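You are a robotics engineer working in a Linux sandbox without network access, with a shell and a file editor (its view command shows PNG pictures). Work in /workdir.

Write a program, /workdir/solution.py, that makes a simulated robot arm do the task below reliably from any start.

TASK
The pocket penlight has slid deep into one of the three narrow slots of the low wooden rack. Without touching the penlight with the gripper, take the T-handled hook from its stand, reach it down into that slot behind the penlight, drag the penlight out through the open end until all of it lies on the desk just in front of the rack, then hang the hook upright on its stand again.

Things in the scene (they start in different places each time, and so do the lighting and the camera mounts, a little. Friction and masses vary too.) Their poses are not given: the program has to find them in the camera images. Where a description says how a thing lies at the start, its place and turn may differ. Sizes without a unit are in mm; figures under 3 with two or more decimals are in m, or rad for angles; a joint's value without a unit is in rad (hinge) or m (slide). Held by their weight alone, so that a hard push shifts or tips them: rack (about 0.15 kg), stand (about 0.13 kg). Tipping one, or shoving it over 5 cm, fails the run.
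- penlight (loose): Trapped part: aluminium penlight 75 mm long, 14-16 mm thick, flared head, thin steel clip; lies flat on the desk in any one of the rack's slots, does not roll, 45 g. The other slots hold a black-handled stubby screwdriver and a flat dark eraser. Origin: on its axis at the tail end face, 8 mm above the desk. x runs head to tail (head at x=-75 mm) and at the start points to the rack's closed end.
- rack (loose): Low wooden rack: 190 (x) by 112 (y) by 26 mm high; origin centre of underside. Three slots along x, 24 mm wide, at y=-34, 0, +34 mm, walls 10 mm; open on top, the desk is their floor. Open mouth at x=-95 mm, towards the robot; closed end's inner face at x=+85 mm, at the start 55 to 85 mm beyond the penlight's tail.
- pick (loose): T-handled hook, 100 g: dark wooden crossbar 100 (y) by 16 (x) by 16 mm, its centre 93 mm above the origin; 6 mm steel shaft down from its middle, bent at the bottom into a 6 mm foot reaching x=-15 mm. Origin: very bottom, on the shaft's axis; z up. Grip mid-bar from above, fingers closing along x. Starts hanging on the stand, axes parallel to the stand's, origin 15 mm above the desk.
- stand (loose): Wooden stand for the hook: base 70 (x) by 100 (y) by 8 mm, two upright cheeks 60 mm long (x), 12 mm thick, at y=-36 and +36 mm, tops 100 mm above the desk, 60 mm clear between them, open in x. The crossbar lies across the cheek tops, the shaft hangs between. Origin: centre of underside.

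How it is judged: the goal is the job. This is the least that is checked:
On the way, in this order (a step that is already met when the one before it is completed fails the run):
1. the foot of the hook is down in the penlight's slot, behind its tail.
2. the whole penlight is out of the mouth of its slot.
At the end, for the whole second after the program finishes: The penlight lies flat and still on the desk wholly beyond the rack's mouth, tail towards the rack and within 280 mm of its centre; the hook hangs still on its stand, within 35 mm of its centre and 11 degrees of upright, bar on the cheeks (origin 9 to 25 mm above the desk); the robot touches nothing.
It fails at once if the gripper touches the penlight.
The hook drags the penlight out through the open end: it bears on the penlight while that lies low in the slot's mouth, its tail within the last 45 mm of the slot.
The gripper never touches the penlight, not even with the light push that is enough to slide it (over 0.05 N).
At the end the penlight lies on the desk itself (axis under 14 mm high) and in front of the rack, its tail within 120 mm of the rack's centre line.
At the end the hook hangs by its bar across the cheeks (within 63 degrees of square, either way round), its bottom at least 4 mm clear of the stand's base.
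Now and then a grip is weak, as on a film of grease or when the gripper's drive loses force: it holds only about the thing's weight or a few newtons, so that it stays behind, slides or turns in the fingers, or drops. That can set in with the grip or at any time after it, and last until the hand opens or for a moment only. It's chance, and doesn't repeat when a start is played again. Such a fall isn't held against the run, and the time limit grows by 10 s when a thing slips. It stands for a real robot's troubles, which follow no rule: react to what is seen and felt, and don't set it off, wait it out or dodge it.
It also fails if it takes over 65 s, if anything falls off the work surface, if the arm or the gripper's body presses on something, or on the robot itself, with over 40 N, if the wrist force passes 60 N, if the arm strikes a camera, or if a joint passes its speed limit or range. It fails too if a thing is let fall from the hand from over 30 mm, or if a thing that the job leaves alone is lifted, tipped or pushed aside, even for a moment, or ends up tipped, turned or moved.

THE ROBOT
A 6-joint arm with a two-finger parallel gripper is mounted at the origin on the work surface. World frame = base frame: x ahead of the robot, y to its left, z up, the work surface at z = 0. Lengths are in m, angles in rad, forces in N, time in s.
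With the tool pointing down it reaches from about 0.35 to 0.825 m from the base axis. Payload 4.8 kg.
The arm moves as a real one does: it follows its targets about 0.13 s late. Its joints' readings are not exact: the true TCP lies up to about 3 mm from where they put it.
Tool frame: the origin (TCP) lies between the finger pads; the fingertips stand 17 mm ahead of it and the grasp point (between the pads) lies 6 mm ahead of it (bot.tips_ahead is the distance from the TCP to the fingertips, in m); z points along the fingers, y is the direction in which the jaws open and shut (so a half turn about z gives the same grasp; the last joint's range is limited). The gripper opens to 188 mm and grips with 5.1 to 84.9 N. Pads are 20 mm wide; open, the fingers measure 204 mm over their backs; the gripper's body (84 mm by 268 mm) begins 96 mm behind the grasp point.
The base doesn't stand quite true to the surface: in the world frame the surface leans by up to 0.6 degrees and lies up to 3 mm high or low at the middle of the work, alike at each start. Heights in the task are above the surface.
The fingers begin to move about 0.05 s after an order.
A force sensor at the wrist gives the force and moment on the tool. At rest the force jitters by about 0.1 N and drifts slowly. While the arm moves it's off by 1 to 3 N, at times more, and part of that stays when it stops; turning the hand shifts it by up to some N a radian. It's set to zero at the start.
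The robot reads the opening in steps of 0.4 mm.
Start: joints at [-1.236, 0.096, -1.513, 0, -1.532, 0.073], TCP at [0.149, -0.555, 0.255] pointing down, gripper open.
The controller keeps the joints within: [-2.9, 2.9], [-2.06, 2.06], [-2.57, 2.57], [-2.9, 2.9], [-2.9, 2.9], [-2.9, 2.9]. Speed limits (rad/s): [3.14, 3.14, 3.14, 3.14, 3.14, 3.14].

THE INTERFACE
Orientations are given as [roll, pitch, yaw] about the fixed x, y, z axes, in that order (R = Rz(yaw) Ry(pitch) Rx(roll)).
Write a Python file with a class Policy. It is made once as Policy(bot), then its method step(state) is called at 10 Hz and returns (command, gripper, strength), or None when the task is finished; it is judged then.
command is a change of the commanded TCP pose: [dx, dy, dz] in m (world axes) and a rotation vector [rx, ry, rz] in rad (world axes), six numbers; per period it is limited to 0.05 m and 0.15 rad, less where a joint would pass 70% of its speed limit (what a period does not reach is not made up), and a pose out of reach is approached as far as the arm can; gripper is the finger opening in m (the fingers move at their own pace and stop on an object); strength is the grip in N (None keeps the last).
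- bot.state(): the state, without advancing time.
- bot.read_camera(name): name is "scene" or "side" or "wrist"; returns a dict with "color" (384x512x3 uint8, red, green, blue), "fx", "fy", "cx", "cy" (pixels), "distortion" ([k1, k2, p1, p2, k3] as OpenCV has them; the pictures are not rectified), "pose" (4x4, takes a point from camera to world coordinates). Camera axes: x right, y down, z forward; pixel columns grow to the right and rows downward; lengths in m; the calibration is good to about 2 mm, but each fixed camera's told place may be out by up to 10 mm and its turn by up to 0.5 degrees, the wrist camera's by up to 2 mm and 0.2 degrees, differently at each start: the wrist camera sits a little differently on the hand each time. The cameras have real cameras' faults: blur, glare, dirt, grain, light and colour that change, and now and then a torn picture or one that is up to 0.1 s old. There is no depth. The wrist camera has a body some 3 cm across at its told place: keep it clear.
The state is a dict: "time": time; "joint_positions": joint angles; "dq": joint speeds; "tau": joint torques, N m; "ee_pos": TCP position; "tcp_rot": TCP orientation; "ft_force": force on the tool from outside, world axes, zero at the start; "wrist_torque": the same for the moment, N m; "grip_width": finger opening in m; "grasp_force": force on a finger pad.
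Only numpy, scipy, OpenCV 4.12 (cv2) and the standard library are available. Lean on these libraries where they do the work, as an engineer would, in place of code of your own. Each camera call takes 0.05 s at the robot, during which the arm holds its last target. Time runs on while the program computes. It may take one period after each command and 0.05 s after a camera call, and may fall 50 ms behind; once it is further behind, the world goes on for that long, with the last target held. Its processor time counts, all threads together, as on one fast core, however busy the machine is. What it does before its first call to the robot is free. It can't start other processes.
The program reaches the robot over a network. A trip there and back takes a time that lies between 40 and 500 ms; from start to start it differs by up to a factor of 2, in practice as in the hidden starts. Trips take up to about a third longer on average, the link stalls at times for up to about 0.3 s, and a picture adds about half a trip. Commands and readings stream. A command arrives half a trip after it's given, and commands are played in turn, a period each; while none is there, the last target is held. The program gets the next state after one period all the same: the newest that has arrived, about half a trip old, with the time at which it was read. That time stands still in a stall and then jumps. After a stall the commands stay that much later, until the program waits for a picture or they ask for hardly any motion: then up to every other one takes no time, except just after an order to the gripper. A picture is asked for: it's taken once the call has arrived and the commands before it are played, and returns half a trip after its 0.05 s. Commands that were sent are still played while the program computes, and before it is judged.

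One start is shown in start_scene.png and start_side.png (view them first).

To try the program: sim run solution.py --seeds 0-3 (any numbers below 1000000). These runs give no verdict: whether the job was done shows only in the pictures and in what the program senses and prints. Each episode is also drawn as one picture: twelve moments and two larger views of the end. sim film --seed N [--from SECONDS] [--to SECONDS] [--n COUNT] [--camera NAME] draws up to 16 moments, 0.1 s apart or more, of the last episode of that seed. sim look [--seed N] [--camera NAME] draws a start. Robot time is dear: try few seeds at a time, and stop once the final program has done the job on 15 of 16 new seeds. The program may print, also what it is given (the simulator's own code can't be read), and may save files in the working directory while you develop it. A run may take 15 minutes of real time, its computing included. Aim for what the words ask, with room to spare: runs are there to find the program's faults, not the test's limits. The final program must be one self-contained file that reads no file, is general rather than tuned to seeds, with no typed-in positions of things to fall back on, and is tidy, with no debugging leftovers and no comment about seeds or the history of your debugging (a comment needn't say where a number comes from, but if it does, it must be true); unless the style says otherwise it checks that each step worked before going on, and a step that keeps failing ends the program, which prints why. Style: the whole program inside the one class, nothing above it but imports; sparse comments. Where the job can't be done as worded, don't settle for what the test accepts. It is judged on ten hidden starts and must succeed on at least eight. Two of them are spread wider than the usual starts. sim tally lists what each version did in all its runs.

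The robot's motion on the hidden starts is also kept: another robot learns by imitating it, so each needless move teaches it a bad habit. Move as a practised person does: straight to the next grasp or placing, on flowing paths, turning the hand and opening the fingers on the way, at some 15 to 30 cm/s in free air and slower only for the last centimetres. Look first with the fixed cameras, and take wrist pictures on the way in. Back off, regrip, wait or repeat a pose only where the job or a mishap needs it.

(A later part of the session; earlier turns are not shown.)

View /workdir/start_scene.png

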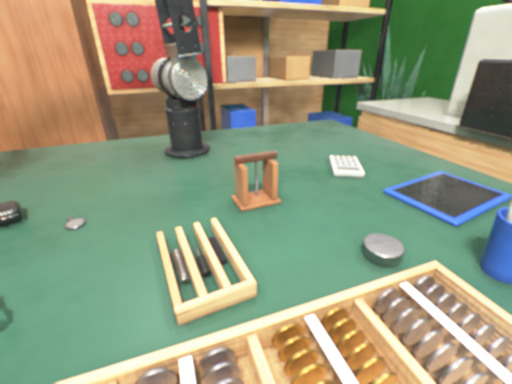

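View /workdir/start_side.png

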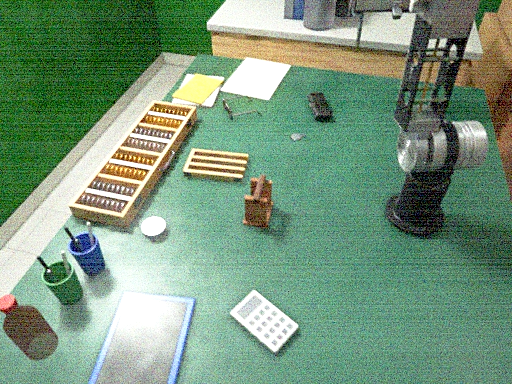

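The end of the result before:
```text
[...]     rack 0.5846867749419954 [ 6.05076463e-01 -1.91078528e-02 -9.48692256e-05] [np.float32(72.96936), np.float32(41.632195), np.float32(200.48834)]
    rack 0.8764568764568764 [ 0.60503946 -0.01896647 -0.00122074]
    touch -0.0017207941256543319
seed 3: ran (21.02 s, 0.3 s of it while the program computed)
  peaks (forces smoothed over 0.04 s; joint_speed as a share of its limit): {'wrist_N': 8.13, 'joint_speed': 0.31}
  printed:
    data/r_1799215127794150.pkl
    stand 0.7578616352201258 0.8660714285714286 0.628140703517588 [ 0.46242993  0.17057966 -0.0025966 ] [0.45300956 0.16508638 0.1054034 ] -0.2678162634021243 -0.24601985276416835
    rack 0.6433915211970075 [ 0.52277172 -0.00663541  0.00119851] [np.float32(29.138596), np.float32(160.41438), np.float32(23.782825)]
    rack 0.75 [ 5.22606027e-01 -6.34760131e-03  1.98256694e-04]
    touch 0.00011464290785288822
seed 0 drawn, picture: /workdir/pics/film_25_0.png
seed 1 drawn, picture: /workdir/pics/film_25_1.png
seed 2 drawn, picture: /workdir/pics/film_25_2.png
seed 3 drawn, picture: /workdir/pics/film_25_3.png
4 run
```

```bash
cd /workdir; cat > sheet.py <<'E'
import pickle,sys,cv2,numpy as np
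out=[]
for f in sys.argv[2:]:
    log,pics=pickle.load(open(f,'rb'))[:2]
    out.append(np.hstack([[p[1]['color'][:,:,::-1] for p in pics if p[0][0]+':'+p[3]==t][0] for t in sys.argv[1].split(',')]))
cv2.imwrite('v.png',np.vstack(out))
E
python3 sheet.py w:stand,w:rack1,w:in,w:out data/r_1799215127730613.pkl data/r_1799215127590690.pkl data/r_1799215127752526.pkl data/r_1799215127794150.pkl
python3 - <<'E'
import pickle,numpy as np
np.set_printoptions(suppress=True,precision=1,linewidth=200)
log,pics=pickle.load(open('/workdir/data/r_1799215127730613.pkl','rb'))
for st,p,r,t in log: print(f"{st['time']:.2f} {t:8s}",p*1e3,(st['ee_pos']-p)*1e3,st['ft_force'],f"{st['grip_width']*1e3:.1f} {st['grasp_force']:.1f}")
E
```

View /workdir/v.png

```text
0.00 approach [ 152.  -548.8  251.6] [-3.4 -7.2  0.7] [0. 0. 0.] 188.3 0.0
0.58 approach [ 158.8 -534.4  250.1] [-10.2 -21.7   2.3] [-0.1  0.  -0.1] 188.3 0.0
0.68 approach [ 169.  -512.8  247.9] [-19.3 -42.5   5.4] [-0.8 -1.3  0.7] 175.0 0.0
0.78 approach [ 180.9 -487.6  245.3] [-27.2 -58.    8.3] [-1.5 -0.5  0.3] 152.3 0.0
0.88 approach [ 192.8 -462.4  242.8] [-31.  -66.9   9.8] [-1.  -1.3 -0.4] 128.2 0.0
0.98 approach [ 204.6 -437.1  240.2] [-32.2 -70.3  10.6] [-0.9 -1.1 -1. ] 104.0 0.0
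1.08 approach [ 216.5 -411.9  237.6] [-32.2 -71.1  11.1] [-0.2  1.   0.5] 79.6 0.0
1.18 approach [ 228.4 -386.7  235. ] [-32.  -71.1  11.4] [ 0.4 -0.5  0.1] 63.0 0.0
1.28 approach [ 240.3 -361.5  232.4] [-31.8 -71.1  11.5] [-1.   0.1  0.3] 60.5 0.0
1.38 approach [ 252.2 -336.3  229.9] [-31.5 -71.1  11.6] [0.6 1.3 0.2] 60.1 0.0
1.48 approach [ 264.1 -311.   227.3] [-31.1 -71.5  11.7] [0.4 0.4 0.5] 60.1 0.0
1.58 approach [ 276.  -285.8  224.7] [-30.8 -71.7  11.8] [-0.2  0.7  0.4] 60.1 0.0
1.68 approach [ 287.8 -260.6  222.1] [-30.9 -71.5  11.9] [-0.2 -0.2 -0.3] 60.1 0.0
1.78 approach [ 299.7 -235.4  219.5] [-31.  -71.2  11.9] [-1.4  0.6 -0.5] 60.1 0.0
1.88 approach [ 311.6 -210.2  217. ] [-31.2 -70.8  11.9] [ 0.5 -0.3 -0.4] 60.1 0.0
1.98 approach [ 323.5 -184.9  214.4] [-31.5 -70.5  12. ] [-0.  -0.4  0.1] 60.1 0.0
2.08 approach [ 335.4 -159.7  211.8] [-31.8 -70.3  12. ] [-0.2 -0.1 -0.1] 60.1 0.0
2.18 approach [ 347.3 -134.5  209.2] [-32.1 -70.2  12. ] [-0.8  0.1 -0.5] 60.1 0.0
2.28 approach [ 359.2 -109.3  206.6] [-32.8 -69.9  12. ] [1.  0.9 0.4] 60.1 0.0
2.38 approach [371.  -84.1 204.1] [-33.9 -69.6  12. ] [-0.6 -0.7 -0.9] 60.1 0.0
2.48 approach [382.9 -58.8 201.5] [-33.9 -69.8  13.5] [-0.4 -0.2  0.8] 60.1 0.0
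2.58 approach [394.8 -33.6 198.9] [-35.  -69.8  12.4] [-0.2 -0.3  0.6] 60.1 0.0
2.67 approach [406.7  -8.4 196.3] [-37.7 -72.   10.8] [ 0.3  0.  -1. ] 60.1 0.0
2.78 approach [418.6  16.8 193.7] [-36.8 -70.3  10.6] [ 1.4 -0.1 -1.4] 60.1 0.0
2.88 approach [430.5  42.  191.2] [-36.9 -70.6  10.6] [ 0.3 -1.2  0.2] 60.1 0.0
2.98 approach [442.4  67.3 188.6] [-37.9 -73.   10.9] [ 0.6 -0.5  0.1] 60.1 0.0
3.08 approach [454.2  92.5 186. ] [-36.9 -71.2  10.8] [0.9 1.2 0.8] 60.1 0.0
3.18 approach [466.1 117.7 183.4] [-36.9 -71.5  10.9] [ 0.1 -0.7 -0.5] 60.1 0.0
3.28 approach [478.  142.9 180.8] [-36.9 -71.8  11. ] [ 0.8 -0.6 -0.2] 60.1 0.0
3.38 approach [489.9 168.2 178.3] [-36.8 -72.1  11. ] [-0.1 -0.5 -0.7] 60.1 0.0
3.48 approach [501.4 192.5 175.8] [-36.4 -71.5  11. ] [ 0.3  0.8 -0.5] 60.1 0.0
3.58 approach [510.8 212.6 173.7] [-33.8 -66.6  10.6] [ 0.2 -0.3 -0.1] 60.1 0.0
3.68 approach [518.2 228.3 172.1] [-29.4 -57.6   9.7] [ 0.4 -0.4  0.3] 60.1 0.0
3.78 approach [523.6 239.7 171. ] [-23.4 -45.3   8.4] [ 0.5 -0.3  0.9] 60.1 0.0
3.88 approach [526.9 246.8 170.2] [-16.7 -30.6   7.1] [1.3 0.2 0.1] 60.1 0.0
3.98 approach [528. 249. 170.] [-11.5 -16.8   5.7] [-0.2  0.2  0.5] 60.1 0.0
4.08 approach [528. 249. 170.] [-6.1 -6.4  4.4] [ 0.5 -0.   0.1] 60.1 0.0
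4.33 approach [528. 249. 170.] [-0.6  0.8  3.3] [ 0.3 -0.2 -0.2] 60.1 0.0
4.42 approach [528. 249. 170.] [-0.3  1.   3.2] [ 0.1 -0.2 -0.2] 60.1 0.0
4.53 descend  [529.6 249.2 162.2] [-1.7  0.9 11. ] [ 0.2 -0.1 -0.2] 60.1 0.0
4.82 descend  [532.5 249.7 147.5] [-4.6  0.5 25.6] [ 0.1 -0.2 -0.1] 60.1 0.0
4.92 descend  [535.3 250.1 133.3] [-7.7 -0.1 37.8] [ 0.3 -0.1  0.5] 60.1 0.0
5.02 descend  [536.9 250.3 125.4] [-5.3  1.9 37.5] [ 0.9 -0.2  1. ] 60.1 0.0
5.11 descend  [536.9 250.3 115.4] [-3.   2.2 33.9] [-0.6 -0.2 -0.9] 60.1 0.0
5.22 descend  [536.9 250.3 107.7] [-1.3  1.6 27.8] [ 0.9 -0.8 -0.3] 60.1 0.0
5.32 descend  [536.9 250.3 105.4] [-0.1  1.5 20.5] [ 0.7 -0.1 -0.8] 60.1 0.0
5.42 close    [536.9 250.3 105.4] [-0.   1.1 11.4] [ 0.1  0.3 -1.1] 60.1 0.0
5.52 close    [536.9 250.3 105.4] [-0.2  0.6  5.8] [-0.1 -0.5  0. ] 60.1 0.0
5.62 close    [536.9 250.3 105.4] [0.  0.5 3.8] [ 0.   0.1 -0.1] 46.8 0.0
5.72 close    [536.9 250.3 105.4] [0.2 0.6 3.5] [ 0.3 -0.1  0. ] 24.1 0.0
5.82 close    [536.9 250.3 105.4] [0.4 0.7 3.5] [ 0.4 -0.1  0.4] 15.8 40.0
5.92 close    [536.9 250.3 105.4] [0.4 0.7 3.5] [ 0.4 -0.1  0.3] 15.8 40.0
6.01 close    [536.9 250.3 105.4] [0.4 0.7 3.5] [ 0.2 -0.1  0.3] 15.8 40.0
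6.12 close    [536.9 250.3 105.4] [0.4 0.7 3.5] [ 0.3 -0.1  0.2] 15.8 40.0
6.22 lift     [536.9 250.3 113.4] [ 0.4  0.7 -4.5] [0.3 0.  1.6] 15.8 40.0
6.45 lift     [536.9 250.3 129.4] [  0.4   0.7 -20.5] [0.3 0.1 2.1] 15.8 40.0
6.56 lift     [536.9 250.3 149.4] [  0.4   0.7 -40.5] [0.4 0.  1.6] 15.8 40.0
6.66 lift     [536.9 250.3 169.4] [ -2.8  -1.  -55.6] [ 1.3 -0.2 -3.7] 15.8 40.0
6.76 lift     [536.9 250.3 189.4] [ -2.9  -1.1 -57.2] [ 0.1 -0.3 -0.9] 15.8 40.0
6.85 lift     [536.9 250.3 209.4] [ -0.5   0.2 -58.6] [ 1.4 -0.2 -0.2] 15.8 40.0
6.96 carry    [538.6 244.5 224.2] [ -1.4   6.5 -51.9] [-0.2 -0.4 -0.7] 15.8 40.0
7.06 carry    [541.8 232.8 233.7] [ -4.6  18.2 -41.4] [-0.1 -0.3 -0.4] 15.8 40.0
7.16 carry    [546.6 215.7 237.6] [ -8.5  33.4 -27. ] [0.6 1.6 1. ] 15.8 8.7
7.26 carry    [552.9 193.2 235.8] [-12.9  48.7 -10.9] [-0.1  1.2 -0.9] 15.8 40.0
7.36 carry    [560.3 166.9 229.5] [-16.6  62.1   5. ] [0.3 0.7 0.4] 15.8 40.0
7.46 carry    [567.6 140.7 223.2] [-18.6  70.2  15.2] [-0.2  1.6 -1. ] 15.8 40.0
7.56 carry    [575.  114.4 216.9] [-18.8  73.8  22.1] [ 0.7  1.  -0.1] 15.8 40.0
7.66 carry    [582.3  88.1 210.7] [-19.2  74.5  22.9] [-0.3 -0.3 -1.4] 15.8 40.0
7.76 carry    [589.7  61.8 204.4] [-19.3  74.6  24.5] [-0.2  0.5 -0.4] 15.8 40.0
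7.86 carry    [597.   35.5 198.1] [-19.5  74.3  26.8] [1.  0.2 0.6] 15.8 40.0
7.96 carry    [604.4   9.3 191.8] [-20.7  74.1  27.1] [ 0.1  0.5 -1.2] 15.8 40.0
8.06 carry    [611.7 -17.  185.6] [-21.6  73.9  26.2] [ 0.4  0.6 -1.3] 15.8 40.0
8.16 carry    [619.1 -43.3 179.3] [-23.5  73.8  23.8] [-1.  -0.2 -1.7] 15.8 40.0
8.26 carry    [625.3 -65.5 174. ] [-22.5  70.   22.6] [ 1.1 -0.5 -1.1] 15.8 40.0
8.36 carry    [630.1 -82.6 169.9] [-20.   61.1  20.5] [-0.1 -1.7 -0.8] 15.8 40.0
8.46 carry    [633.4 -94.4 167.1] [-16.6  47.3  17.3] [-0.4 -0.2 -0.6] 15.8 40.0
8.56 carry    [ 636.3 -104.8  164.6] [-13.9  33.6  14.7] [ 0.4 -1.  -1.3] 15.8 40.0
8.80 carry    [ 638.  -110.7  163.2] [-4.  15.3  8.4] [ 1.7  0.1 -1.3] 15.8 40.0
8.90 carry    [ 638.2 -111.6  163. ] [-4.4 15.3  7.5] [ 0.1 -0.1 -0.8] 15.8 40.0
9.00 carry    [ 638.2 -111.6  163. ] [-2.2 10.9  4.9] [ 0.3 -0.8 -0.6] 15.8 40.0
9.10 carry    [ 638.2 -111.6  163. ] [-0.3  1.8  3.6] [ 0.1 -0.6 -1.2] 15.8 40.0
9.20 carry    [ 638.2 -111.6  163. ] [-0.2 -1.5  3.2] [ 0.4 -0.  -1.3] 15.8 40.0
9.30 carry    [ 637.6 -119.3  160.9] [1.  8.2 5.3] [ 0.2 -0.3 -1. ] 15.8 40.0
9.58 carry    [ 636.4 -133.7  157. ] [ 2.4 23.9  9.2] [ 0.3 -0.  -1.1] 15.8 40.0
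9.68 carry    [ 635.2 -148.1  153. ] [ 3.4 37.7 12.7] [ 0.6  1.7 -0.5] 15.8 40.0
9.78 carry    [ 634.1 -162.6  149.1] [ 3.6 43.6 14.5] [ 0.2  0.7 -0.6] 15.8 40.0
9.88 carry    [ 632.9 -177.   145.2] [ 3.5 44.2 14.7] [-0.1 -0.1 -1. ] 15.8 40.0
9.98 carry    [ 631.9 -189.5  141.8] [ 3.  41.9 13.8] [-0.9  0.8 -1.7] 15.8 40.0
10.08 carry    [ 631.2 -197.3  139.6] [ 2.5 35.  12.2] [ 0.5  0.5 -1. ] 15.8 40.0
10.18 carry    [ 631.  -200.1  138.9] [ 1.7 23.5  9.2] [ 0.   0.7 -1.1] 15.8 40.0
10.28 carry    [ 631.  -200.1  138.9] [ 0.3 10.2  6. ] [-0.2 -0.5 -1.3] 15.8 40.0
10.38 carry    [ 631.  -200.1  138.9] [-1.4 -0.5  4. ] [-0.8 -3.6 -1.3] 15.8 40.0
10.48 carry    [ 631.  -200.1  138.9] [-0.8 -1.1  3.3] [ 0.4 -0.2 -1.1] 15.8 40.0
10.58 insert   [ 631.1 -199.9  130.9] [-0.6 -1.4 11.3] [ 0.2  0.1 -1. ] 15.8 40.0
10.97 insert   [ 631.1 -199.7  122.9] [-0.3 -1.  19.2] [ 0.3  0.2 -1. ] 15.8 40.0
11.07 insert   [ 631.2 -199.6  114.9] [ 1.6 -1.  26.1] [ 0.4  0.1 -0.6] 15.8 40.0
11.17 insert   [ 631.3 -199.4  106.9] [ 3.1 -1.  28.2] [-0.2  0.3 -0.8] 15.8 40.0
11.27 insert   [ 631.3 -199.2   99.8] [ 1.6 -0.4 26. ] [-0.1 -0.1 -0.6] 15.8 40.0
11.37 insert   [ 631.4 -199.2   98.2] [ 0.7  0.1 18.9] [ 0.1 -0.4 -1.1] 15.8 40.0
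11.47 insert   [ 631.4 -199.2   98.2] [ 0.4  0.4 10.9] [ 0.3 -0.4 -2. ] 15.8 40.0
11.57 insert   [ 631.4 -199.2   98.2] [0.  0.6 5.4] [-0.1  0.1 -1.6] 15.8 40.0
11.67 insert   [ 631.4 -199.2   98.2] [0.2 0.6 3.7] [ 0.2 -0.2 -0.9] 15.8 40.0
11.77 touch    [ 631.4 -199.2   97.7] [0.3 0.6 4. ] [ 0.3 -0.2 -0.9] 15.8 40.0
11.87 touch    [ 631.4 -199.2   97.2] [0.3 0.6 4.4] [ 0.1 -0.1 -0.8] 15.8 40.0
11.97 touch    [ 631.4 -199.2   96.7] [0.3 0.6 4.7] [ 0.3 -0.  -1. ] 15.8 40.0
12.07 touch    [ 631.4 -199.2   96.2] [0.3 0.6 4.9] [ 0.4 -0.2 -0.6] 15.8 40.0
12.17 touch    [ 631.4 -199.2   95.7] [0.2 0.6 4.5] [ 0.2 -0.1 -1.2] 15.8 40.0
12.27 touch    [ 631.4 -199.2   95.2] [0.2 0.6 4.4] [ 0.2 -0.  -1. ] 15.8 40.0
12.37 touch    [ 631.4 -199.2   94.7] [0.2 0.6 4.5] [ 0.3  0.1 -1. ] 15.8 40.0
12.47 touch    [ 631.4 -199.2   94.2] [0.2 0.6 4.6] [0.1 0.2 0.1] 15.8 40.0
12.57 touch    [ 631.4 -199.2   93.7] [0.3 0.5 5. ] [-0.2  0.4  1.6] 15.8 40.0
12.67 touch    [ 631.4 -199.2   93.7] [0.4 0.5 5. ] [-0.7  0.3  3.9] 15.8 40.0
12.77 touch    [ 631.4 -199.2   93.7] [0.5 0.5 4.9] [-1.   0.6  6.7] 15.8 40.0
12.87 touch    [ 631.4 -199.2   93.7] [0.5 0.4 4.9] [-1.2  0.7  7.4] 15.8 40.0
12.97 touch    [ 631.4 -199.2   99.2] [ 0.5  0.4 -0.7] [-1.2  0.7  7.5] 15.8 40.0
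13.07 touch    [ 631.4 -199.2   99.7] [ 0.5  0.4 -1.1] [-1.1  0.7  7.5] 15.8 40.0
13.17 drag     [ 623.6 -197.3   99.8] [ 8.2 -1.5 -1.2] [-0.8  0.6  7.3] 15.8 40.0
13.54 drag     [ 613.9 -194.8   99.8] [17.6 -3.8 -1.2] [0.5 0.1 6.3] 15.8 40.0
13.63 drag     [ 604.2 -192.4   99.8] [26.9 -6.2 -1.1] [ 0.4 -0.1  2.7] 15.8 40.0
13.74 drag     [ 594.5 -190.    99.8] [27.6 -6.4 -0.8] [-0.   0.  -0.5] 15.8 40.0
13.84 drag     [ 584.8 -187.5   99.8] [26.5 -6.2  0.1] [-0.3 -0.6 -0.8] 15.8 40.0
13.94 drag     [ 575.1 -185.1   99.7] [26.3 -6.2  1.5] [-0.5 -0.3 -0.8] 15.8 40.0
14.04 drag     [ 565.4 -182.7   99.7] [26.4 -6.3  1.8] [ 0.2  0.3 -1. ] 15.8 40.0
14.14 drag     [ 555.7 -180.2   99.7] [26.7 -6.3  2.1] [ 0.4  0.1 -1.2] 15.8 40.0
14.24 drag     [ 546.  -177.8   99.7] [27.  -6.1  2.7] [ 0.2 -0.2 -1.2] 15.8 40.0
14.34 drag     [ 536.3 -175.3   99.7] [27.2 -6.1  3. ] [ 0.5 -0.  -0.8] 15.8 40.0
14.44 drag     [ 526.6 -172.9   99.7] [27.2 -6.1  3.2] [ 0.5  0.2 -1.9] 15.8 40.0
14.54 drag     [ 516.9 -170.5   99.7] [27.2 -6.1  3.3] [ 0.5 -0.3 -1. ] 15.8 40.0
14.64 drag     [ 507.2 -168.    99.7] [27.3 -6.2  3.4] [ 0.5 -0.3 -1.1] 15.8 40.0
14.74 drag     [ 497.5 -165.6   99.7] [27.3 -6.   3.4] [ 0.3 -0.4 -1.1] 15.8 40.0
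14.84 drag     [ 487.8 -163.2   99.7] [27.3 -6.   3.4] [ 0.   0.2 -1.5] 15.8 40.0
14.94 drag     [ 478.1 -160.7   99.7] [27.3 -6.   3.4] [-0.1 -0.5 -1. ] 15.8 40.0
15.04 drag     [ 472.2 -159.2   99.7] [23.6 -5.1  3.4] [-0.2 -0.2 -1. ] 15.8 40.0
15.14 drag     [ 471.3 -159.    99.7] [14.7 -2.9  3.4] [-0.5  0.2 -1. ] 15.8 40.0
15.24 drag     [ 471.3 -159.    99.7] [ 5.2 -0.5  3.4] [ 0.6  0.4 -1.5] 15.8 40.0
15.34 drag     [ 471.3 -159.    99.7] [0.8 0.6 3.3] [-0.3  0.  -1.2] 15.8 40.0
15.43 back     [ 471.3 -159.   107.7] [ 0.1  0.8 -4.7] [ 0.3 -0.1 -1.1] 15.8 40.0
15.81 back     [ 471.3 -159.   123.7] [  0.1   0.8 -21. ] [ 0.3 -0.2 -1.1] 15.8 40.0
15.91 back     [ 471.3 -159.   143.7] [ -0.3   0.9 -39.3] [ 0.8  0.1 -2.4] 15.8 40.0
16.01 back     [ 471.3 -159.   163.7] [ -2.1   1.3 -49.8] [-0.4  0.  -1. ] 15.8 40.0
16.11 back     [ 472.4 -152.2  179.7] [ -2.4  -5.7 -49.2] [ 0.5 -0.1 -0.9] 15.8 40.0
16.21 back     [ 474.6 -138.6  191.5] [ -4.1 -19.4 -41.8] [ 0.6 -1.  -1.6] 15.8 40.0
16.31 back     [ 477.8 -118.5  198.9] [ -6.6 -37.1 -30.7] [ 0.2 -1.3 -0.5] 15.8 40.0
16.40 back     [482.1 -91.9 201.6] [ -9.5 -56.3 -19.4] [-0.9 -1.4 -0.1] 15.8 40.0
16.51 back     [486.5 -64.3 203.5] [-11.  -68.1  -9. ] [0.5 0.5 0.2] 15.8 40.0
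16.61 back     [490.9 -36.7 205.4] [-12.4 -79.   -5.1] [ 0.6 -0.  -0.7] 15.8 40.0
16.71 back     [495.3  -9.1 207.4] [-14.5 -89.5  -4.2] [-1.3 -3.9 -0.8] 15.8 40.0
16.81 back     [499.8  18.4 209.3] [-14.4 -89.4  -3.9] [ 0.7  1.8 -0.4] 15.8 40.0
16.91 back     [504.2  46.  211.2] [-14.4 -89.5  -2.7] [ 0.9 -0.9 -1.6] 15.8 40.0
17.01 back     [508.6  73.6 213.1] [-14.1 -89.6  -0.8] [ 0.6 -1.1 -0.4] 15.8 40.0
17.11 back     [513.  101.2 215. ] [-14.3 -89.8  -0.6] [0.2 0.4 0.8] 15.8 40.0
17.21 back     [517.4 128.8 216.9] [-14.4 -89.9  -0.5] [ 0.3 -0.6 -1.6] 15.8 40.0
17.31 back     [521.9 156.3 218.8] [-14.4 -90.   -0.4] [-0.9 -0.1 -1.3] 15.8 40.0
17.41 back     [526.3 183.9 220.7] [-14.5 -90.1  -0.4] [-0.2 -0.1 -1.9] 15.8 40.0
17.51 back     [530.4 209.7 222.5] [-14.3 -88.3  -0.2] [ 0.2  0.6 -2.3] 15.8 40.0
17.61 back     [533.7 230.3 224. ] [-13.2 -81.2   0.3] [ 0.7  0.9 -1.6] 15.8 40.0
17.71 back     [536.1 245.4 225. ] [-11.4 -68.8   1.2] [-1.2 -0.1 -1.2] 15.8 40.0
17.81 back     [537.7 255.1 220.1] [ -9.1 -52.    7.9] [ 0.5 -0.4 -0.7] 15.8 40.0
17.91 back     [538.3 259.2 209.7] [ -7.3 -31.7  19.7] [-0.6  3.6 -1.4] 15.8 40.0
18.01 back     [538.1 257.9 194.8] [ -3.3 -13.8  35.1] [-0.6  1.8 -0.5] 15.8 40.0
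18.11 back     [537.9 256.6 179.8] [-0.6 -2.1 45.7] [-0.4  1.   0.2] 15.8 40.0
18.21 back     [537.7 255.3 164.9] [ 0.2  3.5 52.4] [-0.8  0.2 -0.7] 15.8 40.0
18.31 back     [537.5 254.1 150. ] [ 3.   6.3 55.1] [ 0.9 -0.2 -0.2] 15.8 40.0
18.41 back     [537.3 252.8 135. ] [ 1.6  6.6 54. ] [ 0.  -0.3 -0.2] 15.8 40.0
18.51 back     [537.1 251.6 120.7] [-0.   6.4 52.6] [-0.1  0.2 -1.3] 15.8 40.0
18.61 back     [537.  250.8 111.1] [-0.8  5.  46.8] [-0.2  0.9 -1.2] 15.8 40.0
18.71 back     [536.9 250.3 106.4] [-0.6  3.8 36.4] [ 0.6  0.3 -0.8] 15.8 40.0
18.81 back     [536.9 250.3 106.4] [-0.4  2.3 22.1] [ 0.7  1.2 -1.3] 15.8 40.0
18.91 back     [536.9 250.3 106.4] [-0.3  1.2 11.4] [ 0.6 -0.2 -1.7] 15.8 40.0
19.01 open     [536.9 250.3 106.4] [0.6 1.3 8.3] [-1.8  0.8 10.3] 15.8 40.0
19.11 open     [536.9 250.3 106.4] [0.7 1.4 8. ] [-4.   0.1 17.1] 15.8 40.0
19.21 open     [536.9 250.3 106.4] [2.  1.9 5.9] [ 0.3 -0.   0.7] 19.8 0.0
19.31 open     [536.9 250.3 106.4] [2.  1.6 3.7] [-0.1 -0.2  0.5] 40.0 0.0
19.41 open     [536.9 250.3 106.4] [0.2 0.5 3.4] [-0.5 -0.5 -0.2] 49.0 0.0
19.51 open     [536.9 250.3 114.4] [ 0.1  0.4 -4.8] [ 0.2 -0.2  0.1] 49.7 0.0
19.61 open     [536.9 250.3 129.4] [  0.    0.4 -19.9] [ 0.4  0.1 -0. ] 50.0 0.0
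19.71 open     [536.9 250.3 144.4] [ -0.1   0.3 -34.9] [0.6 0.1 0.1] 50.0 0.0
19.81 open     [536.9 250.3 156.4] [ -2.6  -0.9 -45.9] [ 0.1 -0.3 -2.9] 50.0 0.0
19.91 open     [536.9 250.3 163.6] [ -2.9  -1.  -40.5] [ 0.1 -0.7 -0.6] 50.0 0.0
20.01 open     [536.9 250.3 165.4] [ -0.8   0.2 -25.4] [ 0.5  0.  -0.1] 50.0 0.0
20.11 open     [536.9 250.3 165.4] [ -0.1   0.6 -11.4] [ 1.  -1.   0.6] 50.0 0.0
```

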